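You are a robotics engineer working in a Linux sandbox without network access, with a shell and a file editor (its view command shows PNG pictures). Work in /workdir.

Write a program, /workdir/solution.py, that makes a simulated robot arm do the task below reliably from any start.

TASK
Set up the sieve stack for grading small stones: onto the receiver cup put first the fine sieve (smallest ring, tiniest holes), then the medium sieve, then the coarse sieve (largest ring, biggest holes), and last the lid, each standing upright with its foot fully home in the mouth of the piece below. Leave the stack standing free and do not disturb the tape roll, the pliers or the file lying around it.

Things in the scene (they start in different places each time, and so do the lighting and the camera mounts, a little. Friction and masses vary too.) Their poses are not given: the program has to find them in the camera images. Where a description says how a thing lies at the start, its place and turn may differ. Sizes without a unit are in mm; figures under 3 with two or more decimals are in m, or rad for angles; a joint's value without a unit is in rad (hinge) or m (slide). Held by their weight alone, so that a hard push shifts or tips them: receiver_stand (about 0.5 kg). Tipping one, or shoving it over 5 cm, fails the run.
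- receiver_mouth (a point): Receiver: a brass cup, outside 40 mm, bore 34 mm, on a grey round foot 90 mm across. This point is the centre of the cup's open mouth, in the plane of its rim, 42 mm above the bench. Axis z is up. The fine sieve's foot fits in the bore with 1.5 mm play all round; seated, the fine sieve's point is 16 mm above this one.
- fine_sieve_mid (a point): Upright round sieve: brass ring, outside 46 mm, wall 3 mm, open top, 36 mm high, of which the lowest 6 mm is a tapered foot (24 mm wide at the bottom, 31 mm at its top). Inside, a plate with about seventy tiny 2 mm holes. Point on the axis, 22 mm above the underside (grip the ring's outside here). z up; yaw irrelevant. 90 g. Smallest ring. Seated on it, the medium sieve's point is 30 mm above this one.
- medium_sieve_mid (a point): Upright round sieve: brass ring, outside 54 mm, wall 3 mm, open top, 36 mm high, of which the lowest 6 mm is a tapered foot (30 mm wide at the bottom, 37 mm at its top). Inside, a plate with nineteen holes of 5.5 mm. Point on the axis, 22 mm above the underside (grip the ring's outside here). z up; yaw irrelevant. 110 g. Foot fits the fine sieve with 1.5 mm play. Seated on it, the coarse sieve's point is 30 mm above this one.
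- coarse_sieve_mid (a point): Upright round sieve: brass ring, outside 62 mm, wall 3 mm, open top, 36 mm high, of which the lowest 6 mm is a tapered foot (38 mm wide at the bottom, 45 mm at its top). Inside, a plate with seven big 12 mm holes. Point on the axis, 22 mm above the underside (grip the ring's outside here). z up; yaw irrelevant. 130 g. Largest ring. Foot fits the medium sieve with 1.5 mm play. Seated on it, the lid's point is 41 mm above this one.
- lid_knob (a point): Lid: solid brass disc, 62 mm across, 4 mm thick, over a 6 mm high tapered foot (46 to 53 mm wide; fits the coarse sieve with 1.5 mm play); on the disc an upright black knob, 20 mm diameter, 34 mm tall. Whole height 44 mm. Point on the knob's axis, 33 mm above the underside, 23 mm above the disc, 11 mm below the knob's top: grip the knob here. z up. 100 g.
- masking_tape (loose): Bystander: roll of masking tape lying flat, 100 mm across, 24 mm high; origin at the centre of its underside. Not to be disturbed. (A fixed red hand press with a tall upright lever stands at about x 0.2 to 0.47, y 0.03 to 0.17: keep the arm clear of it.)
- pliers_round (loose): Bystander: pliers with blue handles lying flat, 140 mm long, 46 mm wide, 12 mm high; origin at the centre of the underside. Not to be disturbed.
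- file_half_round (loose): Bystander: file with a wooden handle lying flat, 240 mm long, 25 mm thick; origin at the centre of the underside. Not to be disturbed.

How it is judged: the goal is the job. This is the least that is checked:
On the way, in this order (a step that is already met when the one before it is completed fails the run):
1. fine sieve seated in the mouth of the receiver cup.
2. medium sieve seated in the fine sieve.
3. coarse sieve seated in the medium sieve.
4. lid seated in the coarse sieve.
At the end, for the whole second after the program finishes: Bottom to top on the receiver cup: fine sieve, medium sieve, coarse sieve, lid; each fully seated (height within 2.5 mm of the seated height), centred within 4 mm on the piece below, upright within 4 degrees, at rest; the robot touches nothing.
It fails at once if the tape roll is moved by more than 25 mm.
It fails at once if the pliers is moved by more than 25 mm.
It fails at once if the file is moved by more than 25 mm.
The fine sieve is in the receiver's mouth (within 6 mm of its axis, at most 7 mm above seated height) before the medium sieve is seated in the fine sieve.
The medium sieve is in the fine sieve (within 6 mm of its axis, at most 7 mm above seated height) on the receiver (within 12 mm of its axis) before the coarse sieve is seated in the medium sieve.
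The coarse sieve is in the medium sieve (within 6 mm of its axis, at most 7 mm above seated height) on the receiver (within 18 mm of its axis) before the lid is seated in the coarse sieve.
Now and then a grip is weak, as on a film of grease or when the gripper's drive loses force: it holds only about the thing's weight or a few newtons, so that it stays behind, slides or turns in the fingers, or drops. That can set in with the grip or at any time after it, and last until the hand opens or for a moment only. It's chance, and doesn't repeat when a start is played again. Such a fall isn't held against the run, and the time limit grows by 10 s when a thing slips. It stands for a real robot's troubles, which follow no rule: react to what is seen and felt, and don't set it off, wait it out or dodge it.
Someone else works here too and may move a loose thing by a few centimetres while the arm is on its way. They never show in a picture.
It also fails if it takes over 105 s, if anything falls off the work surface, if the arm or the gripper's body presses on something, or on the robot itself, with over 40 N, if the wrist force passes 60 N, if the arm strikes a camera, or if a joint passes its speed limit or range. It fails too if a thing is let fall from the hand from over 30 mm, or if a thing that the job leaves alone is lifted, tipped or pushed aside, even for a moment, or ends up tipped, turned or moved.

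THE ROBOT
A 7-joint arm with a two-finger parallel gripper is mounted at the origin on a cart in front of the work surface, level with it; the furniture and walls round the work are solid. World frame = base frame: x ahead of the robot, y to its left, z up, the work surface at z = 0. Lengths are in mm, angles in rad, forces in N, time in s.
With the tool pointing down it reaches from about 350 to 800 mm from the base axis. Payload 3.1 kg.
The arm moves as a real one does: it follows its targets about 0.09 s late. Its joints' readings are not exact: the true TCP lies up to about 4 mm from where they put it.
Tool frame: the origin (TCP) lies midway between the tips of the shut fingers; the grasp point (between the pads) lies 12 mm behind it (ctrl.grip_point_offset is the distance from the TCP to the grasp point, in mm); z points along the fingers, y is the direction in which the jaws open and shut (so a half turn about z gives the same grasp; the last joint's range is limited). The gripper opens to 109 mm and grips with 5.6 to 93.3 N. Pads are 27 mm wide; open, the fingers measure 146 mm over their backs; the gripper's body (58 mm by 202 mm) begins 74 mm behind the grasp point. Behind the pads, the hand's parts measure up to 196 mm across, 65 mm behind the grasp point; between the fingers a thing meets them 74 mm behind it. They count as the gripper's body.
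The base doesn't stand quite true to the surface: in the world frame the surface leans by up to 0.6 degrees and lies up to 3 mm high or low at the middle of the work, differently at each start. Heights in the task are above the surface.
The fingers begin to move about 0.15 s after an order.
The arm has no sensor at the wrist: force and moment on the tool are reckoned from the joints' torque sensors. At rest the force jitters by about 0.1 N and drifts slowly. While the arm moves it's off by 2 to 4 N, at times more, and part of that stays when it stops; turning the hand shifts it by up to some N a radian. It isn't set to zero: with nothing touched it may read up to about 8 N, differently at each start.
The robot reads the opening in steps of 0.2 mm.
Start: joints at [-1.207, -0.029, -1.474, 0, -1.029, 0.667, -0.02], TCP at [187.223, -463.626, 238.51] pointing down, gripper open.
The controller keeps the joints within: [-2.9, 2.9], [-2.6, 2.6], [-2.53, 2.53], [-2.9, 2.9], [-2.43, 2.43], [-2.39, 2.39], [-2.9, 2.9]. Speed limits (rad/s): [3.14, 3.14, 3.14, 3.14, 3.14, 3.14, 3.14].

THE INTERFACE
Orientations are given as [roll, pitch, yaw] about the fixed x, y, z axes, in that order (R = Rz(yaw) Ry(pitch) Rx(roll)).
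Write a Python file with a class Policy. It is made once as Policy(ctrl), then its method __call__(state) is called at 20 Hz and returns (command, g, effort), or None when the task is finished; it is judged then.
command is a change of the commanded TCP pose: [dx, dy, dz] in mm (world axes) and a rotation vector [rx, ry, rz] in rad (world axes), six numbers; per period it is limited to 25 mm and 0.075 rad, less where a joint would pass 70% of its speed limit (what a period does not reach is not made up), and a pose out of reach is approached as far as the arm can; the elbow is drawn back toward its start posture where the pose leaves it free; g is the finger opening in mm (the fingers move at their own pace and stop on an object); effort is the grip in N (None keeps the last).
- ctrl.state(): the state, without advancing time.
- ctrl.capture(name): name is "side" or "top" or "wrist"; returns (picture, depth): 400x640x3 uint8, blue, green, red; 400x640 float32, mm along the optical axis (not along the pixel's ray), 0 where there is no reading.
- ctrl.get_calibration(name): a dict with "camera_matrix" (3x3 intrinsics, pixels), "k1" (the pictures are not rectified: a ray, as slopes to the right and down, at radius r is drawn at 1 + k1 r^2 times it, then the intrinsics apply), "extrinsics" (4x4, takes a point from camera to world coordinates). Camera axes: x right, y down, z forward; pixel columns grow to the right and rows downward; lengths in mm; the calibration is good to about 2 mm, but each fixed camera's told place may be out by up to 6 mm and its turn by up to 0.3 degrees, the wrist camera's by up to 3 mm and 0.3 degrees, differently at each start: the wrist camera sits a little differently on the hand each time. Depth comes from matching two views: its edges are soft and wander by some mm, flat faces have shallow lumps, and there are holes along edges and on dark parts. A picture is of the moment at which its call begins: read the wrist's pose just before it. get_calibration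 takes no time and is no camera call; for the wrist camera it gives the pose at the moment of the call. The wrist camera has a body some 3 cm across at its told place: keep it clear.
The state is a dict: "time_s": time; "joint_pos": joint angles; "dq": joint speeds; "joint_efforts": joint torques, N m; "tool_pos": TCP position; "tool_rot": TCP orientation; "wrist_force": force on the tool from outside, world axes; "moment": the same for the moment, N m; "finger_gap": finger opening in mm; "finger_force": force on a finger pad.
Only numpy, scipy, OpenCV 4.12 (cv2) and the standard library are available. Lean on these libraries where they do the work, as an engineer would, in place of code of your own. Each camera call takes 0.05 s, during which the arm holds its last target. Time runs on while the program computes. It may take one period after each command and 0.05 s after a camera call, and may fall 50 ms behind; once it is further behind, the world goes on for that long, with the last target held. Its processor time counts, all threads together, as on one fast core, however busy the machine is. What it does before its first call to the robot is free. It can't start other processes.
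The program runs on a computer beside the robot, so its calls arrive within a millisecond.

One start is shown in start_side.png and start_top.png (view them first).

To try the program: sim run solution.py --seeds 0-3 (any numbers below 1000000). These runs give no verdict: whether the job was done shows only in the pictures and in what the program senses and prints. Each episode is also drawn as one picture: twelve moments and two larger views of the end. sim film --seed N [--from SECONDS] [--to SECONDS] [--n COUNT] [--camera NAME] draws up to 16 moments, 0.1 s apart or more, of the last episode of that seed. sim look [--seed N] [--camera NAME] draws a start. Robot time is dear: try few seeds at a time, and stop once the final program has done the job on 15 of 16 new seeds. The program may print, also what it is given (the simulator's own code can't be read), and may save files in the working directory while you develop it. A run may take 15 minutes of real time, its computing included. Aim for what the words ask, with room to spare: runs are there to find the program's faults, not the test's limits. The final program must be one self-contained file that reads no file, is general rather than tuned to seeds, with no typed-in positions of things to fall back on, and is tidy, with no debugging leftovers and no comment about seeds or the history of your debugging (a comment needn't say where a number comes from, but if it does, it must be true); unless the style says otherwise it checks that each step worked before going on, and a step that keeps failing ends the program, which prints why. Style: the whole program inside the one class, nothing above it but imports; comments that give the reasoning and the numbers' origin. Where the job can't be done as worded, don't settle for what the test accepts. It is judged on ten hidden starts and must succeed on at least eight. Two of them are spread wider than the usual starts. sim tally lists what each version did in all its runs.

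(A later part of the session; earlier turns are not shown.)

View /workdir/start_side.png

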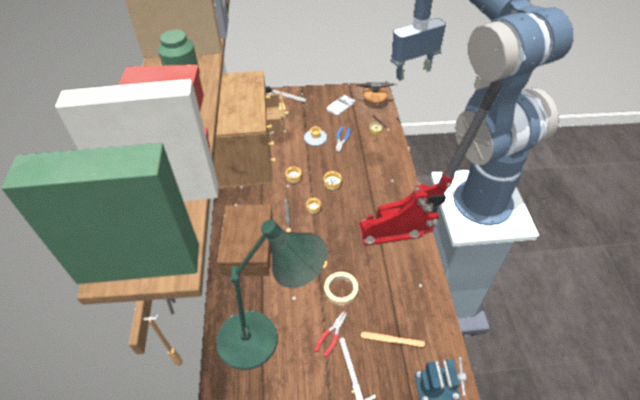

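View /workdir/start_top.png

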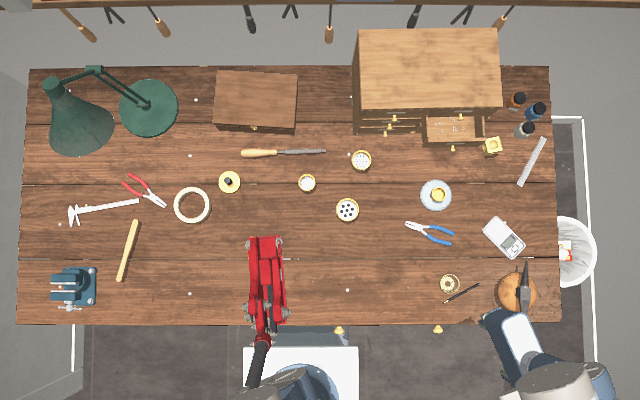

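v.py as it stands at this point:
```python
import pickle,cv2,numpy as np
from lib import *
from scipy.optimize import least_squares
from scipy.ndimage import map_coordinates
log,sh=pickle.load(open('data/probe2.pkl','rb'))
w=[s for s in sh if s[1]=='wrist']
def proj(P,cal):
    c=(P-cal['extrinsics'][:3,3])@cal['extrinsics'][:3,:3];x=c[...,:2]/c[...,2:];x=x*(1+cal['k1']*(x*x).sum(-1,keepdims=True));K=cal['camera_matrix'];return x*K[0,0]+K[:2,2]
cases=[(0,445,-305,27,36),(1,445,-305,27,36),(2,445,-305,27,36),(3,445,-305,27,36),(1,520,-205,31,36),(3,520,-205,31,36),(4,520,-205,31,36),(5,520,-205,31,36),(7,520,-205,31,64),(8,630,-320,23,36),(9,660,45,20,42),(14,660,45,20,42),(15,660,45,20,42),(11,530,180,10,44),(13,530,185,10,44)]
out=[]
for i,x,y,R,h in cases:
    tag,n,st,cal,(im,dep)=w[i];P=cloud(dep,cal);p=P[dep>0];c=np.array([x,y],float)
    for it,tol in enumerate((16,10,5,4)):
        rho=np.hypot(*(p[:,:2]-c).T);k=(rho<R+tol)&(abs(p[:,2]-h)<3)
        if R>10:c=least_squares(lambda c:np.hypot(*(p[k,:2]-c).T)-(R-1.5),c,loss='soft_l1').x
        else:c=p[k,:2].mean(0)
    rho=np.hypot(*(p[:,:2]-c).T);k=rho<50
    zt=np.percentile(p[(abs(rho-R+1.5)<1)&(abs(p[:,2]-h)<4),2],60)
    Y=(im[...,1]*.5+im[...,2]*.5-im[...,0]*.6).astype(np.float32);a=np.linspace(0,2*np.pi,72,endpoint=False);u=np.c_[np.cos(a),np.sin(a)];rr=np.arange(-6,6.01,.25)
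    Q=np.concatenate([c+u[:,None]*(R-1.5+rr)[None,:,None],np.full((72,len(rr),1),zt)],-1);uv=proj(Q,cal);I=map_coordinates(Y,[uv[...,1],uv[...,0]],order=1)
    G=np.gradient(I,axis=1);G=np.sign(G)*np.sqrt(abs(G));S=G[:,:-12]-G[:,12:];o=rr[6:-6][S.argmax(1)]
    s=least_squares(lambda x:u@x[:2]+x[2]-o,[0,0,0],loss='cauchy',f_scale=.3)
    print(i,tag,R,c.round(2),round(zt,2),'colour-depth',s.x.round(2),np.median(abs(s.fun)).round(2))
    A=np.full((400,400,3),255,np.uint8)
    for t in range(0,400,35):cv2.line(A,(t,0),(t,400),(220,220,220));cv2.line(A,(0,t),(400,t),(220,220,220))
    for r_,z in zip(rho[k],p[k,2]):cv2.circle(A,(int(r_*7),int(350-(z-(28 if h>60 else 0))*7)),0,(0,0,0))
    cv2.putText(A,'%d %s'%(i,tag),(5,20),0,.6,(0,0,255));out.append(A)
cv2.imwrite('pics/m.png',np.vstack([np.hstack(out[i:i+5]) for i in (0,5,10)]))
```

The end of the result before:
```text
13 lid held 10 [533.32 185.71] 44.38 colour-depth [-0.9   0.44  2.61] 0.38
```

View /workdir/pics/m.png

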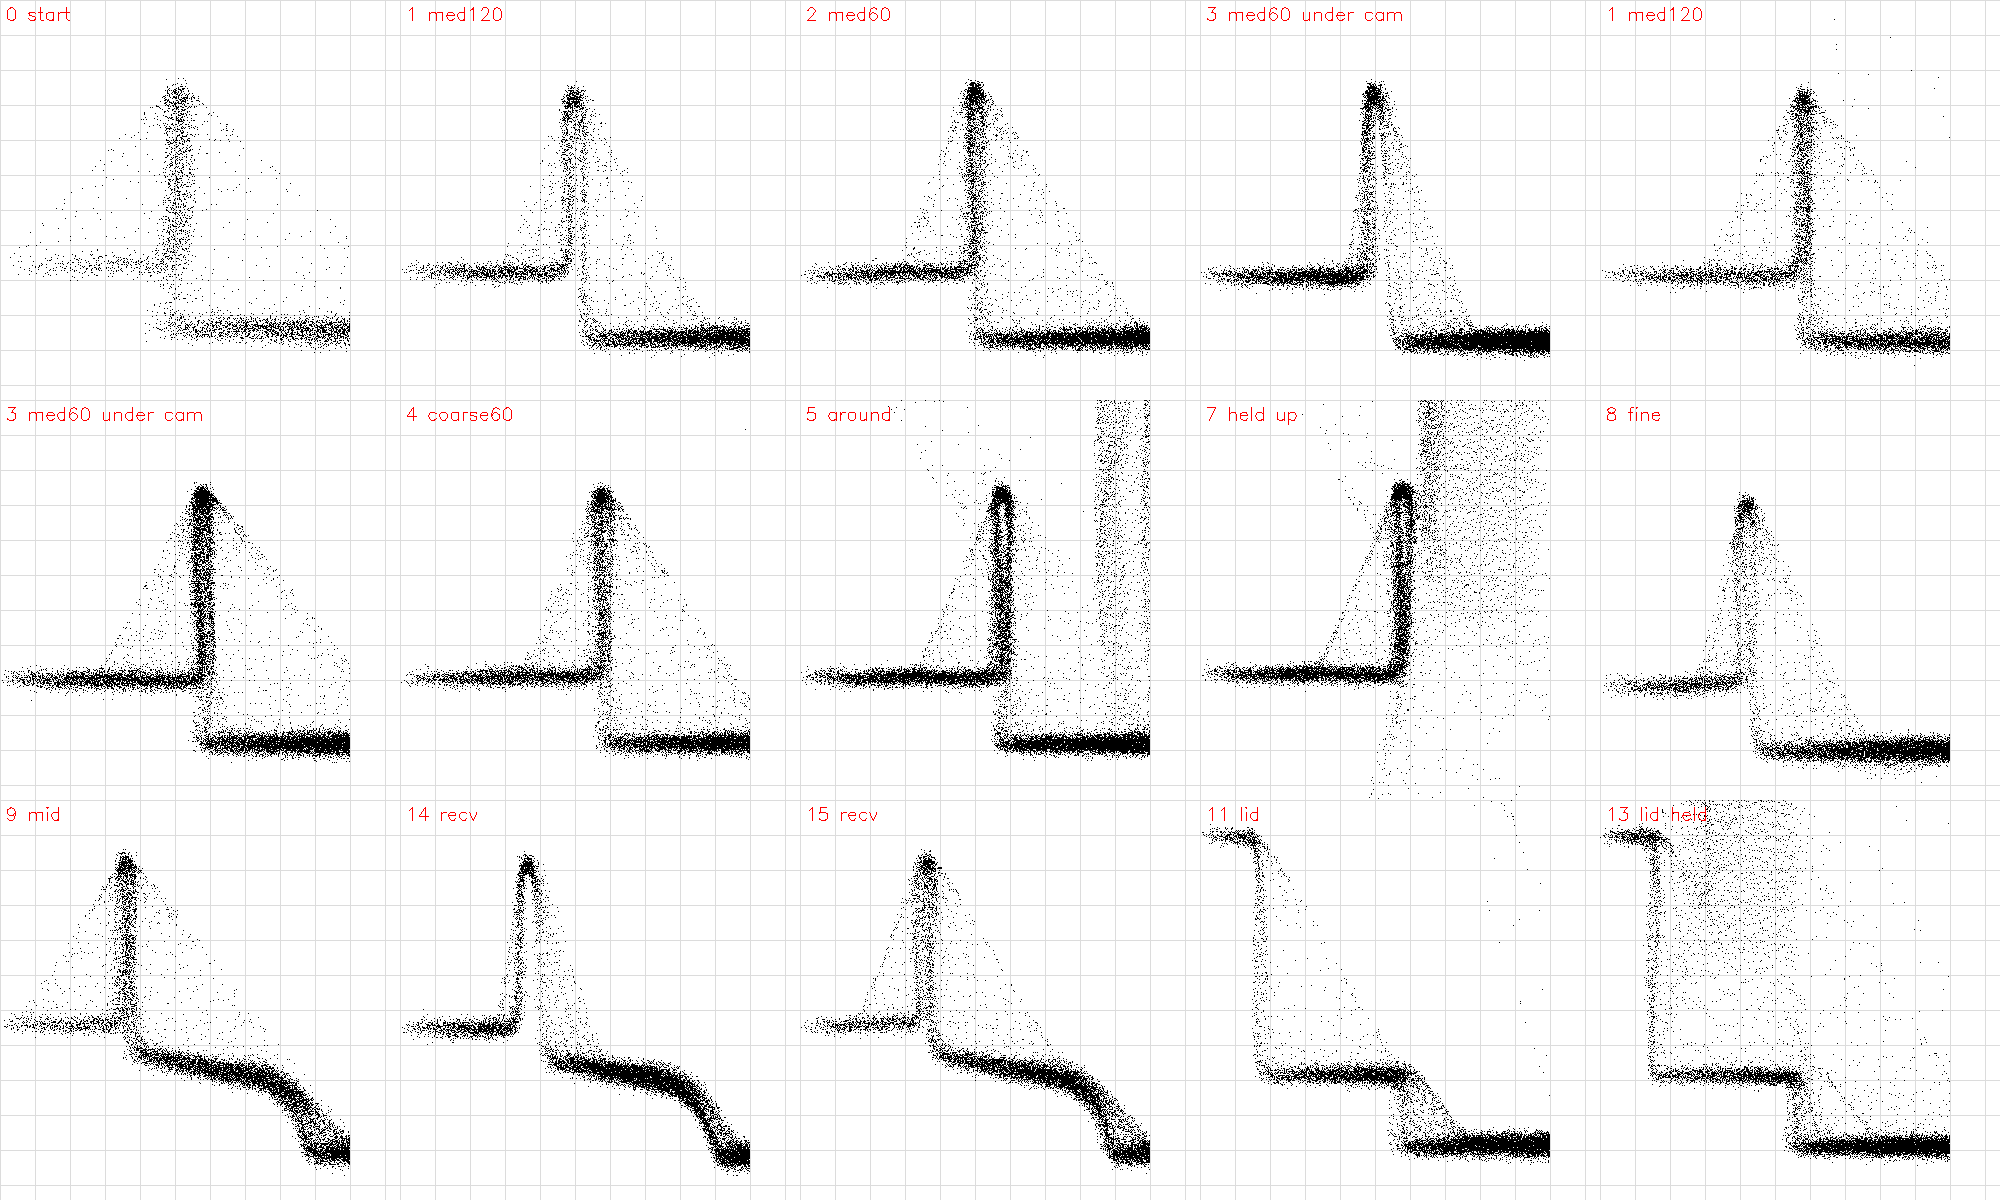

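```bash
cd /workdir; cat > solution.py <<'E'
from types import SimpleNamespace

import cv2
import numpy as np
from scipy import ndimage
from scipy.spatial.transform import Rotation


class Policy:
    """Stacks the fine, medium and coarse sieves and the lid on the receiver cup.

    Every piece is a body of revolution of known size, so one shape fit to the wrist
    camera's depth finds it, tells it from the others and measures it, in any light.
    Before seating, the piece in the hand and the mouth below are measured in the same
    picture, so the errors of the camera's mount and of the arm's readings cancel.
    A height map of the bench decides how the hand is turned and which way it goes.

    Lengths are in mm. Places on the map are complex numbers x + iy. The job is written
    as generators that yield one command per control period.
    """

    class Setback(Exception):
        """A step did not work; the piece is tried again."""

    PERIOD = 0.05
    UP = np.array([0.0, 0.0, 1.0])
    TRIES = 5               # per piece
    GRIP_N = 35.0           # over 25 times the heaviest piece's weight
    BUMP_N = 15.0           # well above the 2 to 4 N the force is off by in motion
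    TOUCH_N = 8.0           # the same for slow moves that are meant to end in contact
    FOOT = 6.0              # height of the tapered feet: how far a piece sinks in
    JAW_PLAY = 12.0         # per side; the camera's told place is out by up to 3 mm
    HOVER = 60.0            # fingertips and carried feet pass over the 44 mm lid
    STAND_OFF = 90.0        # receiver's foot 45 + largest piece 31 + room to spare
    MIN_SCORE = 0.6         # of a fit, from 0 to 1
    CELL = 4.0              # height map: cell size, corner and shape cover the reach
    MAP_CORNER = 240.0 - 640.0j
    MAP_SHAPE = (160, 300)
    LOOSE_HEIGHT = 65.0     # a piece is at most 62 mm high however it lies
    # Hand positions from which the wrist camera's views together cover the part of the
    # bench in reach. The hand stays over the press's body and short of the back furniture.
    VIEWPOINTS = ((430, -260, 240), (560, -190, 240), (560, 130, 240), (450, -30, 240))

    def __init__(self, ctrl):
        self.ctrl = ctrl
        # Sizes are the task's. The sieves' plate (9.5 mm up) and the receiver's floor and
        # domed foot are not given and were measured in the wrist camera's depth.
        self.receiver = self.make_piece("receiver", 20, 42, None, [
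            (0, 18), (17, 18), (17, 42), (20, 42), (20, 14), (40, 10), (45, 4), (45, 0)])
        self.pieces = [
            self.make_piece(name, r, 36, 22, [
                (0, 9.5), (r - 3, 9.5), (r - 3, 36), (r, 36), (r, 6),
                (foot + 3.5, 6), (foot, 0), (0, 0)])
            for name, r, foot in (("fine sieve", 23, 12), ("medium sieve", 27, 15),
                                  ("coarse sieve", 31, 19))]
        self.pieces.append(self.make_piece("lid", 10, 44, 33, [
            (0, 44), (10, 44), (10, 10), (31, 10), (31, 6), (26.5, 6), (23, 0), (0, 0)]))
        self.stack = [self.receiver]
        self.held = None
        self.opening = 109.0
        self.jaw_shift = 0.0    # where the camera sees the jaws' middle, along tool y
        self.plane = np.zeros(3)
        self.fixed = np.zeros(self.MAP_SHAPE, np.float32)
        self.loose = np.zeros(self.MAP_SHAPE, np.float32)
        rows, cols = np.indices(self.MAP_SHAPE)
        self.cells = self.MAP_CORNER + self.CELL * (rows + 1j * cols)
        self.rays = {}
        self.job = self.run()

    def __call__(self, state):
        self.state = state
        return next(self.job, None)

    @staticmethod
    def make_piece(name, top_radius, height, grip_height, outline):
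        """outline: (radius, height) corners, from the top of the axis outwards and down."""
        outline = np.array(outline, float)
        return SimpleNamespace(name=name, top_radius=top_radius, height=height,
                               grip_height=grip_height, outline=outline,
                               radius=outline[:, 0].max(), base=None, axis=None)

    # ------------------------------------------------------------------ the job

    def run(self):
        self.pos = np.array(self.state["tool_pos"], float)
        self.yaw = self.state["tool_rot"][2] % (2 * np.pi)
        try:
            self.chart(self.look("top"), survey=True)
            yield from self.survey([self.receiver] + self.pieces)
            for piece in self.pieces:
                yield from self.stack_piece(piece)
        except self.Setback as reason:
            print(f"Stopped: {reason}.")
            return
        print("The stack is complete.")

    def stack_piece(self, piece):
        for _ in range(self.TRIES):
            try:
                yield from self.pick(piece)
                yield from self.place(piece)
                self.stack.append(piece)
                return
            except self.Setback as reason:
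                print(f"{self.state['time_s']:.1f} s, {piece.name}: {reason}.")
                yield from self.recover(piece)
        raise self.Setback(f"the {piece.name} was not seated in {self.TRIES} tries")

    def survey(self, wanted):
        """Map the bench from above and find the wanted pieces."""
        best = {piece.name: self.MIN_SCORE for piece in wanted}
        missing = set(best)
        for n, (x, y, z) in enumerate(self.VIEWPOINTS):
            # The first three views are needed for the map; the last one only fills gaps.
            if n >= 3 and not missing:
                break
            yield from self.travel(x + 1j * y, z, np.pi)
            view = self.look()
            self.chart(view, survey=len(self.stack) == 1)
            for spot in self.spots(view, 0.0):
                fits = [self.fit(view, piece, spot, self.UP) for piece in wanted]
                fit, piece = max(zip(fits, wanted), key=lambda pair: pair[0].score)
                if fit.score > best[piece.name]:
                    best[piece.name] = fit.score
                    piece.base, piece.axis = fit.base, fit.axis
                    missing.discard(piece.name)
        if missing:
            raise self.Setback("could not find the " + " or the ".join(sorted(missing)))

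    def pick(self, piece):
        """Grip the piece, lift it and check that it came along."""
        self.opening = 2 * (piece.top_radius + self.JAW_PLAY)
        yaw, tip = self.plan_grip(piece)
        for _ in range(4):
            # The piece or a neighbour may have been moved: go down only once a look
            # from right above agrees with the plan.
            aim = self.flat(piece.base)
            hover = self.HOVER + max(piece.base[2] - self.bench(aim), 0.0)
            yield from self.travel(aim, self.bench(aim) + hover, yaw)
            view = self.look()
            self.chart(view)
            if not self.locate(view, piece):
                raise self.Setback("it is not where it was last seen")
            yaw, tip = self.plan_grip(piece)
            if abs(self.flat(piece.base) - aim) < 10 and abs(yaw - self.yaw) < 0.01:
                break
        else:
            raise self.Setback("it keeps moving")
        target = np.r_[piece.base[:2], tip] - self.jaw_shift * self.tool_axes()[:, 1]
        yield from self.move([self.leg(np.r_[target[:2], self.pos[2]]),
                              self.leg(target, speed=90)])
        if not self.locate(self.look(), piece) or abs(self.flat(piece.base - target)) > 7:
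            raise self.Setback("it is not between the fingers")

        yield from self.close_hand(piece)
        self.loose[abs(self.cells - self.flat(piece.base)) < piece.radius + 8] = 0
        gripped = self.in_hand(self.look(), piece)
        self.jaw_shift = gripped.base[1]
        yield from self.move([self.leg(self.pos + (self.HOVER - 4) * self.UP)])
        self.check_grip(self.look(), piece)

    def place(self, piece):
        """Carry the piece to the stack, seat it, let go and check the result."""
        below = self.stack[-1]
        for _ in range(3):
            # Stay low until beside the stack, with the camera over its mouth: should the
            # piece slip, it has a short way down to bare bench and lands on its foot.
            seen = self.flat(below.base)
            beside, yaw = self.plan_approach(below)
            hang = -(self.tool_axes() @ piece.grip.base)[2]
            low = self.bench(beside) + self.HOVER - 4 + hang
            high = below.base[2] + below.height + 10 + hang
            yield from self.travel(beside, min(low, high), yaw, then_z=max(low, high))
            view = self.look()
            self.check_grip(view, piece)
            if not self.locate(view, below):
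                raise self.Setback(f"the {below.name} is not in sight")
            if abs(self.flat(below.base) - seen) < 15:
                break
            self.chart(view)

        seat = below.base + (below.height - self.FOOT) * self.UP
        target = seat - self.tool_axes() @ piece.grip.base
        yield from self.move([self.leg(target + (self.FOOT + 10) * self.UP)], tolerance=0.5)
        self.check_grip(self.look(), piece)
        # The taper finds the mouth from 5 mm off; a piece stopped higher than the 2.5 mm
        # that count as seated is standing on the rim and is not let go.
        yield from self.lower(target)
        if self.pos[2] - target[2] > 2.5:
            raise self.Setback("its foot did not go in")
        yield from self.open_hand(piece)
        piece.base, piece.axis = seat, self.UP
        yield from self.move([self.leg(self.pos + (self.HOVER - 10) * self.UP)])

        # Limits: inside the task's 4 mm, 2.5 mm and 4 degrees, outside the 1.5 mm of play.
        if not self.locate(self.look(), piece):
            raise self.Setback("it is not on the stack")
        off = piece.base - seat
        if abs(self.flat(off)) > 3.2 or abs(off[2]) > 2.0 or self.tilt(piece.axis) > 3.0:
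            raise self.Setback(f"it is not seated (off by {off.round(1)} mm)")

    def recover(self, piece):
        """Get back to an empty hand and a known place of the piece."""
        if self.held is not None:
            try:
                yield from self.put_down(piece)
            except self.Setback as reason:
                print(f"{self.state['time_s']:.1f} s, {piece.name}: {reason}.")
        yield from self.open_hand(piece)
        # From 130 mm up the camera sees about 15 cm round the spot under the hand.
        here = self.flat(self.pos)
        yield from self.move([self.leg(np.r_[self.pos[:2],
                                             max(self.pos[2] + 30, self.bench(here) + 130)])])
        view = self.look()
        self.chart(view)
        if not self.locate(view, piece):
            yield from self.survey([piece])

    def put_down(self, piece):
        """Stand a badly held piece on the nearest bare bench, to be gripped afresh."""
        ground = self.ground()
        bare = self.clearance(ground, 5.0) > piece.radius + 10
        options = self.cells[bare & (abs(self.cells - self.flat(self.pos)) < 200)]
        options = options[self.room(ground, options, self.yaw, 10.0) > 6]
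        if not len(options):
            raise self.Setback("there is no room to put it down")
        spot = options[np.argmin(abs(options - self.flat(self.pos)))]
        if abs(spot - self.flat(self.pos)) > 8:
            yield from self.move([self.leg(self.pos + 10 * self.UP)])
            yield from self.travel(spot, self.pos[2], self.yaw)
        # The piece may slide on meanwhile, so the last 30 mm (its whole ring) go slowly.
        hang = -(self.tool_axes() @ self.in_hand(self.look(), piece).base)[2]
        down = np.r_[self.pos[:2], self.bench(spot) + hang + 1]
        if self.pos[2] > down[2] + 30:
            yield from self.move([self.leg(down + 25 * self.UP)])
            hang = -(self.tool_axes() @ self.in_hand(self.look(), piece).base)[2]
            down[2] = self.bench(spot) + hang + 1
        yield from self.lower(down)

    # ------------------------------------------------------------------ the grip

    def close_hand(self, piece):
        self.opening = 0.0
        for _ in range(20):
            yield self.command()
            if self.state["finger_force"] > 0.8 * self.GRIP_N:
                break
        yield from self.wait(0.1)
        if abs(self.state["finger_gap"] - 2 * piece.top_radius) > 3:
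            raise self.Setback(f"the fingers stopped at {self.state['finger_gap']:.0f} mm")
        self.held, piece.grip = piece, None

    def open_hand(self, piece):
        self.held = None
        self.opening = 2 * (piece.top_radius + self.JAW_PLAY)
        for _ in range(20):
            yield self.command()
            if self.state["finger_gap"] > self.opening - 4:
                return

    def feel_grip(self):
        """The fingers run shut when a piece falls out of them."""
        piece = self.held
        if piece is not None and self.state["finger_gap"] < 2 * piece.top_radius - 6:
            self.held = None
            piece.base = np.r_[self.state["tool_pos"][:2], self.bench(self.flat(self.pos))]
            raise self.Setback("it fell out of the fingers")

    def in_hand(self, view, piece):
        """Measure the held piece's pose in the tool frame."""
        if piece.grip is None:
            guess, axis = piece.base, piece.axis
        else:
            guess, axis = view.tcp + view.axes @ piece.grip.base, view.axes @ piece.grip.axis
        # A slipping piece sinks along the fingers.
        for sunk in (0, 8, 16, 24):
            fit = self.fit(view, piece, guess - sunk * self.UP, axis)
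            if fit.score > self.MIN_SCORE:
                piece.base, piece.axis = fit.base, fit.axis
                piece.grip = SimpleNamespace(base=(fit.base - view.tcp) @ view.axes,
                                             axis=fit.axis @ view.axes)
                return piece.grip
        raise self.Setback("it cannot be made out in the hand")

    def check_grip(self, view, piece):
        before = piece.grip
        now = self.in_hand(view, piece)
        if np.linalg.norm(now.base - before.base) > 2.5 or self.tilt(piece.axis) > 3.5:
            raise self.Setback("it has shifted in the fingers")

    # ------------------------------------------------------------------ seeing

    def look(self, camera="wrist"):
        """Take a depth picture and turn it into points in the world."""
        state = self.ctrl.state()
        calibration = self.ctrl.get_calibration(camera)
        depth = self.ctrl.capture(camera)[1]
        view = SimpleNamespace(
            matrix=np.array(calibration["camera_matrix"]),
            lens=np.array([calibration["k1"], 0, 0, 0]), tcp=np.array(state["tool_pos"]),
            axes=Rotation.from_euler("xyz", state["tool_rot"]).as_matrix())
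        pose = np.array(calibration["extrinsics"])
        view.turn, view.eye = pose[:3, :3], pose[:3, 3]
        if camera not in self.rays:
            pixels = np.indices(depth.shape, np.float32)[::-1].reshape(2, -1).T
            slopes = cv2.undistortPoints(pixels[:, None].copy(), view.matrix, view.lens)
            self.rays[camera] = cv2.convertPointsToHomogeneous(slopes).reshape(*depth.shape, 3)
        points = cv2.transform(self.rays[camera] * depth[..., None], pose[:3])
        x, y, z = cv2.split(cv2.transform(
            points, np.c_[view.axes.T, -view.tcp @ view.axes]))

        # Leave out the hand: its body, and the fingers (27 mm wide) outside the gap.
        hand = (abs(x) < 45) & (abs(y) < 115) & (z < -62)
        hand |= (abs(x) < 20) & (abs(y) < 80) & (abs(y) > state["finger_gap"] / 2 - 2) & (z < 4)
        hand = cv2.dilate((hand & (depth > 0)).astype(np.uint8), np.ones((7, 7))) > 0
        # Soft edges leave points in mid-air; they lie well behind a neighbouring pixel.
        view.nearest = cv2.erode(np.where(depth > 0, depth, 1e4), np.ones((3, 3)))
        view.points = points[(depth > 0) & ~hand & (depth < 1.025 * view.nearest)]

        if camera == "wrist":
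            self.fit_bench(view.points[::40])
        view.heights = view.points[:, 2] - self.bench(self.flat(view.points))
        view.raised = view.points[view.heights > 4]
        return view

    def fit_bench(self, points):
        """Fit the bench's plane; it lies within 3 mm and 0.6 degrees of z = 0."""
        terms = np.c_[np.ones(len(points)), points[:, :2]]
        for band in (12, 4, 2):
            near = abs(points[:, 2] - terms @ self.plane) < band
            if near.sum() < 500:
                return
            self.plane = np.linalg.lstsq(terms[near], points[near, 2], rcond=None)[0]

    def bench(self, place):
        return self.plane[0] + self.plane[1] * place.real + self.plane[2] * place.imag

    def spots(self, view, level):
        """Bases for things of a piece's size standing level mm above the bench.

        A slice from 28 mm up passes over the bystanders (25 mm at most) and cuts every
        piece's ring or knob.
        """
        band = (view.heights > level + 28) & (view.heights < level + self.LOOSE_HEIGHT)
        filled = np.zeros(self.MAP_SHAPE, bool)
        rows, cols, inside = self.cell_of(self.flat(view.points[band]))
        filled[rows[inside], cols[inside]] = True
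        labels, _ = ndimage.label(ndimage.binary_dilation(filled), np.ones((3, 3)))
        spots = []
        for box in ndimage.find_objects(labels):
            cells = self.cells[box]
            if 20 < max(cells.shape) * self.CELL < 95:
                middle = cells.mean()
                spots.append(np.array([middle.real, middle.imag, self.bench(middle) + level]))
        return spots

    def locate(self, view, piece):
        """Update the piece's pose: try where it was, then whatever else is in view."""
        fit = self.fit(view, piece, piece.base, piece.axis)
        if fit.score < self.MIN_SCORE + 0.15:
            level = piece.base[2] - self.bench(self.flat(piece.base))
            spots = self.spots(view, 0.0) + (self.spots(view, level) if level > 20 else [])
            fit = max([fit] + [self.fit(view, piece, spot, self.UP) for spot in spots],
                      key=lambda f: f.score)
        if fit.score > self.MIN_SCORE:
            piece.base, piece.axis = fit.base, fit.axis
        return fit.score > self.MIN_SCORE

    def fit(self, view, piece, base, axis):
        """Fit the piece's shape to the view (point-to-plane ICP), starting from a guess."""
        half = piece.height / 2
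        middle = base + half * axis
        reach = np.hypot(piece.radius, half) + 8
        points = view.raised[abs(view.raised[:, 0] - middle[0]) < reach]
        points = points[np.linalg.norm(points - middle, axis=1) < reach]
        if len(points) < 100:
            return SimpleNamespace(score=0.0)
        points = points[::1 + len(points) // 900]
        # The tolerance shrinks from a rough guess's error to the depth's noise.
        for tolerance in (8, 6, 5, 4, 3, 3, 2, 2, 2, 2):
            gap, normal = self.gaps(piece, points - middle, axis, view.eye - middle)
            weight = 1 / (1 + (gap / tolerance) ** 2)
            rows = np.c_[normal, np.cross(points - middle, normal) / half] * weight[:, None]
            # The damping holds the spin about the axis, which no point constrains.
            step = np.linalg.solve(rows.T @ rows + np.eye(6), rows.T @ (gap * weight))
            middle = middle + step[:3]
            axis = Rotation.from_rotvec(step[3:] / half).apply(axis)

        # Score: points in the piece's space must lie on its surface, and the camera must
        # not see through the place where its surface should be.
        along = (points - middle) @ axis
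        out = np.linalg.norm(np.cross(points - middle, axis), axis=1)
        own = (out < piece.radius + 4) & (along > self.FOOT + 2 - half) & (along < half + 6)
        on_surface = (abs(gap[own]) < 2).sum() / max(own.sum(), 100)
        score = on_surface * self.solid_share(view, piece, middle - half * axis, axis)
        # A lean under 2 degrees is within the depth's lumps: the piece is upright.
        if self.tilt(axis) < 2:
            axis = self.UP
        return SimpleNamespace(base=middle - half * axis, axis=axis, score=score)

    @staticmethod
    def gaps(piece, points, axis, eye):
        """Each point's distance from the nearest face turned to the eye, and its normal.

        Using only such faces keeps the inside and outside of a 3 mm wall apart.
        """
        along = points @ axis
        radial = points - along[:, None] * axis
        out = np.linalg.norm(radial, axis=1) + 1e-9
        radial /= out[:, None]
        corners = piece.outline @ [1, 1j] - 0.5j * piece.height
        edges = np.diff(corners)
        normals = 1j * edges / abs(edges)
        offset = (out + 1j * along)[:, None] - corners[:-1]
        offset -= edges * np.clip((offset / edges).real, 0, 1)
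        sight = ((eye - points) * radial).sum(1) + 1j * ((eye - points) @ axis)
        distance = abs(offset) + 1e3 * ((sight[:, None] / normals).real < 0)
        offset = offset[np.arange(len(points)), distance.argmin(1)]
        direction = offset / (abs(offset) + 1e-9)
        return abs(offset), direction.real[:, None] * radial + direction.imag[:, None] * axis

    def solid_share(self, view, piece, base, axis):
        """The share of the piece's upper corners, all round, that is not seen through."""
        turn = Rotation.align_vectors([axis], [self.UP])[0]
        corners = piece.outline[piece.outline[:, 1] > self.FOOT]
        angle = np.linspace(0, 2 * np.pi, 24, endpoint=False)
        rings = np.concatenate([np.c_[r * np.cos(angle), r * np.sin(angle), 0 * angle + z]
                                for r, z in corners])
        seen = (base + turn.apply(rings) - view.eye) @ view.turn
        pixels = cv2.projectPoints(seen, np.zeros(3), np.zeros(3), view.matrix, view.lens)[0]
        nearest = ndimage.map_coordinates(view.nearest, pixels[:, 0, ::-1].T, order=0, cval=1e4)
        return np.mean(nearest < seen[:, 2] + 6)

    # ------------------------------------------------------------------ the map

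    def cell_of(self, places):
        index = (places - self.MAP_CORNER) / self.CELL
        rows, cols = np.rint(index.real).astype(int), np.rint(index.imag).astype(int)
        inside = (rows >= 0) & (rows < self.MAP_SHAPE[0]) & (cols >= 0) & (cols < self.MAP_SHAPE[1])
        return rows, cols, inside

    def chart(self, view, survey=False):
        """Enter a view in the map. Tall things stay; for low ones the latest view counts."""
        # Points over 300 mm are the arm, or furniture far above the hand's wide parts.
        rows, cols, use = self.cell_of(self.flat(view.points))
        use &= view.heights < 300
        if self.held is not None:
            use &= abs(self.flat(view.points - view.tcp)) > self.held.radius + 12
        top = np.full(self.MAP_SHAPE, -np.inf, np.float32)
        np.maximum.at(top, (rows[use], cols[use]), view.heights[use].astype(np.float32))
        low = np.isfinite(top) & (top <= self.LOOSE_HEIGHT)
        self.loose[low] = top[low]
        if survey:
            self.fixed = np.maximum(self.fixed, np.where(top > self.LOOSE_HEIGHT, top, 0))

    def ground(self, without=None):
        """Heights above the bench of all that is in the way."""
        ground = np.maximum(self.fixed, self.loose)
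        for level, piece in enumerate(self.stack):
            disc = abs(self.cells - self.flat(piece.base)) < (piece.radius if level else 22)
            top = piece.base[2] + piece.height - self.bench(self.flat(piece.base))
            ground[disc] = np.maximum(ground[disc], top)
        if without is not None:
            disc = abs(self.cells - self.flat(without.base)) < without.radius + 7
            ground[disc] = self.fixed[disc]
        return ground

    def clearance(self, ground, height):
        """Distance from each cell to the nearest thing over the height; negative inside."""
        free = (ground < height).astype(np.uint8)
        return self.CELL * (cv2.distanceTransform(free, cv2.DIST_L2, 5)
                            - cv2.distanceTransform(1 - free, cv2.DIST_L2, 5) - 0.5)

    def room(self, ground, places, yaws, height):
        """Sideways room round the hand at these poses, the fingertips at this height."""
        def slab(half_x, y0, y1):
            xs = np.linspace(-half_x, half_x, 2 + int(half_x / 6))
            ys = np.linspace(y0, y1, 2 + int((y1 - y0) / 12))
            return (xs[:, None] + 1j * ys).ravel()

        # Each part: its footprint and how far above the fingertips a thing may rise under
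        # it. By the task's figures a finger is 27 by 18.5 mm and the 58 by 202 mm body
        # begins 77 mm up; by its calibration the camera is 85 mm out and 177 mm up.
        inner = self.held.top_radius if self.held else self.opening / 2
        finger = slab(13.5, inner, inner + 18.5)
        parts = [(np.r_[finger, -finger], -5), (slab(29, -101, 101), 77 - 15),
                 (slab(22, -32, 12) - 85, 177 - 45)]
        if self.held:
            disc = np.outer([1, 0.5], np.exp(2j * np.pi * np.arange(16) / 16)).ravel()
            parts.append((self.held.radius * disc, -self.held.grip.base[2] - 5))
        places, yaws = np.broadcast_arrays(places, yaws)
        room = np.full(places.shape, 60.0)
        for footprint, rise in parts:
            field = self.clearance(ground, max(height + rise, 5.0))
            rows, cols, _ = self.cell_of(places[..., None] + np.exp(1j * yaws)[..., None] * footprint)
            rows, cols = rows.clip(0, field.shape[0] - 1), cols.clip(0, field.shape[1] - 1)
            room = np.minimum(room, field[rows, cols].min(-1))
        return room

    def yaw_options(self, place):
        """The present yaw and others in steps; the last joint is at zero when the yaw is
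        the place's bearing plus pi, and is kept 0.4 rad inside its range of 2.9."""
        yaws = self.yaw + np.radians(np.arange(-360, 361, 7.5))
        return yaws[abs(yaws - np.angle(place) - np.pi) < 2.5]

    def plan_grip(self, piece):
        """The hand's yaw and the fingertips' height for gripping the piece."""
        place, ground = self.flat(piece.base), self.ground(without=piece)
        yaws = self.yaw_options(place)
        # In a tight spot a higher grip lets the fingers stop above low neighbours.
        for extra in (0, 5, 10):
            tip = piece.base[2] + piece.grip_height - self.ctrl.grip_point_offset + extra
            room = self.room(ground, place, yaws, tip - self.bench(place))
            turn = abs(yaws - self.yaw)
            best = np.argmax(np.minimum(room, 20) - 3 * turn - 4 * (turn > 0.01))
            if room[best] > 3:
                return yaws[best], tip
        raise self.Setback("there is no room for the fingers")

    def plan_approach(self, below):
        """Where beside the stack to rise, and the yaw that puts the camera over it."""
        centre, ground = self.flat(below.base), self.ground()
        yaws = self.yaw_options(centre)
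        places = centre + self.STAND_OFF * np.exp(1j * yaws)
        hang = self.held.grip.base[2]
        seated = below.base[2] + below.height - self.FOOT + hang - self.bench(centre)
        room = np.minimum(self.room(ground, places, yaws, self.HOVER - 4 + hang),
                          self.room(self.fixed, centre, yaws, seated))
        # Best is a spot where the piece could also be put down and gripped again.
        bare = self.room(ground, places, yaws, hang)
        merit = (3 * np.minimum(room, 20) + np.clip(bare, -15, 10) - 4 * abs(yaws - self.yaw)
                 - abs(places - self.flat(self.pos)) / 40)
        merit[(room < 3) | (abs(places) < 360) | (abs(places) > 760)] = -np.inf
        best = np.argmax(merit)
        if not np.isfinite(merit[best]):
            raise self.Setback("there is no room for the hand at the stack")
        return places[best], yaws[best]

    # ------------------------------------------------------------------ moving

    def travel(self, place, z, yaw, then_z=None):
        """Go up, across along the best of a fan of arcs, and down to z (or on to then_z)."""
        start, ground = self.flat(self.pos), self.ground()
        across = 1j * (place - start) / max(abs(place - start), 200)
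        bulges = across * np.array([0, 30, -30, 60, -60, 95, -95, 130, -130])
        s = np.linspace(0, 1, 41)
        paths = start + (place - start) * s + bulges[:, None] * 4 * s * (1 - s)
        yaws = self.yaw + (yaw - self.yaw) * s
        cost = abs(np.diff(paths)).sum(1)
        if self.held:
            # A carried piece should pass over bare bench, in case it falls.
            rows, cols, _ = self.cell_of(paths)
            gaps = self.clearance(ground, 5.0)[rows.clip(0, self.MAP_SHAPE[0] - 1),
                                               cols.clip(0, self.MAP_SHAPE[1] - 1)]
            cost *= 1 + 3 * np.mean(gaps < self.held.radius + 5, axis=1)
        in_reach = ((abs(paths) > 340) & (abs(paths) < 780))[:, 1:-1].all(1) | (bulges == 0)
        for cruise in max(self.pos[2], z) + np.array([0, 20, 45, 80, 130, 200]):
            room = self.room(ground, paths, yaws, cruise - self.bench(place))
            # 15 mm all along, or no less than there is at the two ends.
            needed = np.clip(room[0, [0, -1]].min() - 3, 0, 15)
            good = in_reach & (room.min(1) >= needed)
            if good.any():
                break
        else:
            raise self.Setback("there is no free way for the hand")
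        bulge = bulges[good][np.argmin(cost[good])]
        yield from self.move([
            self.leg(np.r_[self.pos[:2], cruise]),
            self.leg([place.real, place.imag, cruise], yaw, bulge, 320 if self.held else 430),
            self.leg([place.real, place.imag, z if then_z is None else then_z], yaw)])

    def leg(self, goal, yaw=None, bulge=0j, speed=250):
        return SimpleNamespace(goal=np.array(goal, float), yaw=self.yaw if yaw is None else yaw,
                               bulge=np.array([bulge.real, bulge.imag, 0]), speed=speed)

    def move(self, legs, tolerance=1.5):
        """Run the legs, then settle. A bump stops the hand and is a setback."""
        if (yield from self.follow(legs, self.BUMP_N)):
            raise self.Setback("the hand bumped into something")
        yield from self.settle(tolerance)

    def lower(self, goal):
        """Go down slowly to the goal, or until something is touched."""
        yield from self.follow([self.leg(goal, speed=25)], self.TOUCH_N)
        yield from self.wait(0.15)

    def follow(self, legs, limit):
        """Run the legs with cosine speed profiles; True if the force stopped them."""
        origin = last = np.r_[self.pos, self.yaw]
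        plan, end, previous = [], 0.0, 0.0
        for leg in legs:
            change = np.r_[leg.goal, leg.yaw] - last
            last = last + change
            length = np.hypot(np.linalg.norm(change[:3]), 2.5 * np.linalg.norm(leg.bulge))
            if length < 0.05 and abs(change[3]) < 1e-3:
                continue
            # Peaks: the leg's speed, 900 mm/s^2 (harder starts make the arm sway by some
            # mm) and 1.35 rad/s, inside the controller's 1.5. Overlap rounds the corners.
            time = np.pi * max(length / leg.speed / 2, np.sqrt(length / 900 / 2),
                               abs(change[3]) / 1.35 / 2, np.sqrt(abs(change[3]) / 5 / 2))
            begin = end - 0.25 * min(time, previous)
            plan.append((begin, time, change, np.r_[leg.bulge, 0]))
            end, previous = begin + time, time
        rest = np.array(self.state["wrist_force"])
        for t in np.arange(self.PERIOD, end + self.PERIOD, self.PERIOD):
            pose = origin.copy()
            for begin, time, change, bulge in plan:
                s = 0.5 - 0.5 * np.cos(np.pi * np.clip((t - begin) / time, 0, 1))
                pose += change * s + bulge * 4 * s * (1 - s)
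            yield self.command(pose[:3], pose[3])
            push = self.state["wrist_force"] - rest
            if np.linalg.norm(push) > limit:
                # The target runs ahead of the arm: take it back, and yield 1 mm more.
                yield self.command(self.state["tool_pos"] + push / np.linalg.norm(push))
                return True
            self.feel_grip()
        return False

    def settle(self, tolerance):
        """Wait for the arm to stop, and trim away what is left between it and its target."""
        for _ in range(3):
            for n in range(12):
                before = self.state["tool_pos"]
                yield self.command()
                self.feel_grip()
                if n >= 3 and np.linalg.norm(self.state["tool_pos"] - before) < tolerance / 3:
                    break
            shift = self.pos - self.state["tool_pos"]
            turn = (Rotation.from_matrix(self.tool_axes())
                    * Rotation.from_euler("xyz", self.state["tool_rot"]).inv()).as_rotvec()
            if np.linalg.norm(shift) < tolerance and np.linalg.norm(turn) < 0.006:
                return
            yield np.r_[shift, turn], self.opening, self.GRIP_N

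    def wait(self, seconds):
        for _ in range(round(seconds / self.PERIOD)):
            yield self.command()

    def command(self, pos=None, yaw=None):
        """The command that takes the target to this pose; by default it stays."""
        step = np.zeros(6)
        if pos is not None:
            step[:3] = pos - self.pos
            step[:3] /= max(1.0, np.linalg.norm(step[:3]) / 25)
            self.pos = self.pos + step[:3]
        if yaw is not None:
            step[5], self.yaw = yaw - self.yaw, yaw
        return step, self.opening, self.GRIP_N

    def tool_axes(self):
        return Rotation.from_euler("xyz", [np.pi, 0, self.yaw]).as_matrix()

    @staticmethod
    def flat(points):
        return points[..., 0] + 1j * points[..., 1]

    @staticmethod
    def tilt(axis):
        """Degrees from upright."""
        return np.degrees(np.arccos(np.clip(axis[2], -1, 1)))
E
cat > off.py <<'E'
import pickle,numpy as np,time,cv2
from solution import Policy
class C:
    grip_point_offset=11.5
    def set(s,x): s.x=x
    def state(s): return s.x[2]
    def get_calibration(s,n): return s.x[3]
    def capture(s,n): return s.x[4]
if __name__=='__main__':
  np.set_printoptions(suppress=True,precision=2,linewidth=200)
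  log,sh=pickle.load(open('data/probe2.pkl','rb'))
  c=C();p=Policy(c)
  c.set(sh[2]);p.chart(p.look('top'),True)
  for s in sh:
    if s[1]!='wrist':continue
    c.set(s);t=time.process_time();v=p.look();t1=time.process_time();p.chart(v);t2=time.process_time()
    print(s[0],'look %.3f chart %.3f'%(t1-t,t2-t1))
    for sp in p.spots(v,0):
        t=time.process_time();f=[p.fit(v,q,sp,p.UP) for q in [p.receiver]+p.pieces];b=max(f,key=lambda f:f.score)
        print('   ',sp,np.array([x.score for x in f]),(b.base,round(p.tilt(b.axis),1)) if b.score else '','%.3f'%(time.process_time()-t))
  cv2.imwrite('pics/d.png',cv2.resize(cv2.applyColorMap((np.sqrt(np.maximum(p.fixed,p.loose).clip(0,255))*16).astype(np.uint8),cv2.COLORMAP_TURBO)[::-1,::-1],None,fx=4,fy=4,interpolation=0))
E
python3 off.py
```

View /workdir/pics/d.png

```text
start look 0.035 chart 0.004
    [ 266.   -616.      1.99] [0.39 0.57 0.56 0.54 0.59] (array([ 279.98, -602.79,   15.34]), np.float64(30.0)) 0.017
    [ 446.   -306.      2.76] [0.31 0.61 0.82 0.35 0.1 ] (array([ 445.73, -308.36,    2.45]), np.float64(0.0)) 0.018
    [ 522.   -204.      2.88] [0.13 0.54 0.5  0.76 0.1 ] (array([ 520.87, -204.22,    2.01]), np.float64(2.6)) 0.019
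med120 look 0.009 chart 0.006
    [ 440.   -310.      1.71] [0.51 0.63 0.82 0.4  0.21] (array([ 442.19, -309.36,    1.53]), np.float64(0.0)) 0.020
    [ 518.   -204.      1.31] [0.37 0.52 0.62 0.84 0.22] (array([ 517.93, -205.17,    1.02]), np.float64(0.0)) 0.021
    [ 626.   -324.     -0.68] [0.51 0.55 0.22 0.16 0.16] (array([ 631.05, -327.31,   -1.01]), np.float64(0.0)) 0.020
med60 look 0.008 chart 0.006
    [ 442.  -310.     1.7] [0.51 0.62 0.88 0.41 0.16] (array([ 442.5 , -309.66,    1.26]), np.float64(0.0)) 0.021
    [ 518.   -198.      1.37] [0.36 0.54 0.65 0.86 0.18] (array([ 517.83, -205.99,    0.99]), np.float64(0.0)) 0.020
    [ 614.  -318.    -0.5] [0.17 0.04 0.03 0.03 0.18] (array([ 615.1 , -329.3 ,   -4.42]), np.float64(11.6)) 0.017
med60 under cam look 0.008 chart 0.006
    [ 442.   -310.      1.25] [0.47 0.64 0.84 0.47 0.25] (array([ 442.85, -309.73,    0.94]), np.float64(0.0)) 0.019
    [ 520.  -204.     0.9] [0.37 0.56 0.66 0.88 0.2 ] (array([ 517.58, -206.18,    0.45]), np.float64(0.0)) 0.021
coarse60 look 0.009 chart 0.006
    [ 442.   -310.      1.67] [0.25 0.67 0.89 0.47 0.11] (array([ 442.15, -310.  ,    1.16]), np.float64(0.0)) 0.021
    [ 516.   -206.      1.11] [0.36 0.55 0.64 0.82 0.25] (array([ 517.22, -205.92,    0.74]), np.float64(0.0)) 0.020
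    [ 618.   -318.     -0.81] [0.23 0.14 0.01 0.01 0.12] (array([ 616.39, -319.37,   -8.05]), np.float64(19.8)) 0.017
around look 0.008 chart 0.006
    [ 442.   -312.      1.69] [0.29 0.56 0.95 0.61 0.12] (array([ 442.01, -309.76,    1.2 ]), np.float64(0.0)) 0.021
    [ 518.   -206.      1.08] [0.36 0.56 0.67 0.92 0.24] (array([ 517.24, -206.49,    0.71]), np.float64(0.0)) 0.021
held look 0.009 chart 0.006
    [ 444.   -312.      1.74] [0.25 0.47 0.95 0.56 0.12] (array([ 442.18, -309.87,    1.15]), np.float64(0.0)) 0.021
    [ 520.   -210.      1.11] [0.38 0.51 0.64 0.92 0.23] (array([ 518.8 , -203.33,    1.02]), np.float64(0.0)) 0.021
    [ 516.   -176.      1.33] [0.48 0.6  0.59 0.63 0.39] (array([ 517.59, -191.37,    1.16]), np.float64(0.0)) 0.021
held up look 0.008 chart 0.006
    [ 442.   -312.      1.66] [0.2  0.64 0.92 0.43 0.1 ] (array([ 442.26, -309.91,    1.15]), np.float64(0.0)) 0.023
    [ 522.   -202.      1.07] [0.36 0.39 0.23 0.19 0.23] (array([ 514.96, -200.28,    2.94]), np.float64(0.0)) 0.021
    [ 614.   -316.     -0.79] [0.02 0.06 0.03 0.   0.13] (array([ 623.55, -314.46,   -1.37]), np.float64(10.1)) 0.018
fine look 0.008 chart 0.006
    [ 548.   -194.      1.79] [0.2  0.18 0.23 0.15 0.12] (array([ 557.88, -194.58,    1.18]), np.float64(36.4)) 0.018
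    [ 630.   -328.      0.03] [0.7  0.88 0.43 0.34 0.15] (array([ 629.75, -327.37,   -0.36]), np.float64(0.0)) 0.022
    [ 682.   -474.     -1.34] [0.03 0.   0.   0.   0.  ] (array([ 669.92, -484.63,    4.81]), np.float64(6.3)) 0.008
    [ 684.   -518.     -1.55] [0.21 0.22 0.21 0.26 0.12] (array([ 697.33, -505.17,   19.26]), np.float64(72.1)) 0.020
mid look 0.008 chart 0.006
    [532.   176.     2.21] [0.5  0.25 0.3  0.36 0.83] (array([531.81, 176.08,   2.08]), np.float64(0.0)) 0.020
    [ 628.   -326.     -0.68] [0.48 0.75 0.24 0.14 0.12] (array([ 628.5 , -328.22,   -1.39]), np.float64(0.0)) 0.021
    [660.   42.   -0.2] [0.88 0.4  0.36 0.32 0.31] (array([660.18,  39.99,  -0.13]), np.float64(0.0)) 0.022
lid look 0.008 chart 0.006
    [454. 118.   2.] [0.66 0.8  0.79 0.61 0.79] (array([442.53, 121.72,   7.65]), np.float64(80.1)) 0.018
    [530.  174.    0.8] [0.49 0.3  0.37 0.45 0.82] (array([530.16, 174.43,   0.68]), np.float64(0.0)) 0.019
    [660.    38.    -1.27] [0.88 0.4  0.35 0.36 0.32] (array([658.79,  38.7 ,  -1.28]), np.float64(0.0)) 0.022
lid look 0.007 chart 0.006
    [530.   174.     0.78] [0.51 0.29 0.35 0.44 0.82] (array([530.38, 174.95,   0.72]), np.float64(0.0)) 0.022
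    [658.    38.    -1.26] [0.78 0.36 0.3  0.31 0.32] (array([659.02,  38.39,  -1.36]), np.float64(0.0)) 0.022
lid look 0.008 chart 0.006
    [530.   176.     0.78] [0.63 0.39 0.46 0.57 0.8 ] (array([530.61, 174.62,   0.71]), np.float64(0.0)) 0.023
    [654.    48.    -1.18] [0.45 0.23 0.27 0.25 0.33] (array([659.37,  38.16,  -1.52]), np.float64(0.0)) 0.021
lid held look 0.007 chart 0.006
    [532.   186.     0.75] [0.74 0.6  0.61 0.68 0.87] (array([530.36, 185.37,   0.84]), np.float64(0.0)) 0.021
    [654.    48.    -1.19] [0.44 0.22 0.26 0.25 0.34] (array([659.31,  38.2 ,  -1.45]), np.float64(0.0)) 0.022
recv look 0.008 chart 0.006
    [ 544.   -198.      0.83] [0.13 0.13 0.12 0.03 0.37] (array([ 538.6 , -202.68,   -1.11]), np.float64(5.3)) 0.016
    [660.    40.    -0.68] [0.94 0.53 0.33 0.36 0.24] (array([659.79,  39.16,  -0.62]), np.float64(0.0)) 0.020
    [746.    50.    -2.05] [0.07 0.21 0.52 0.53 0.01] (array([755.69,  48.66,  20.  ]), np.float64(90.6)) 0.018
recv look 0.008 chart 0.006
    [660.    40.    -0.22] [0.88 0.45 0.37 0.38 0.34] (array([659.28,  39.35,  -0.12]), np.float64(0.0)) 0.021
    [ 768.   -156.     -2.23] [0.22 0.   0.19 0.27 0.14] (array([ 770.43, -161.8 ,   -4.87]), np.float64(43.2)) 0.027
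    [754.     2.    -1.75] [0. 0. 0. 0. 0.]  0.008
    [750.   124.    -1.49] [0. 0. 0. 0. 0.]  0.007
far look 0.008 chart 0.006
    [658.    38.    -0.15] [0.89 0.43 0.34 0.3  0.28] (array([659.3 ,  39.01,  -0.2 ]), np.float64(0.0)) 0.021
    [744.   46.   -1.5] [0.71 0.   0.   0.5  0.17] (array([715.06,  47.17, -18.12]), np.float64(34.2)) 0.014
    [750.   130.    -1.55] [0. 0. 0. 0. 0.]  0.008
    [752.   160.    -1.57] [0. 0. 0. 0. 0.]  0.008
    [820.   418.    -2.52] [0.34 0.4  0.37 0.36 0.33] (array([803.19, 390.02,  11.6 ]), np.float64(109.4)) 0.028
```

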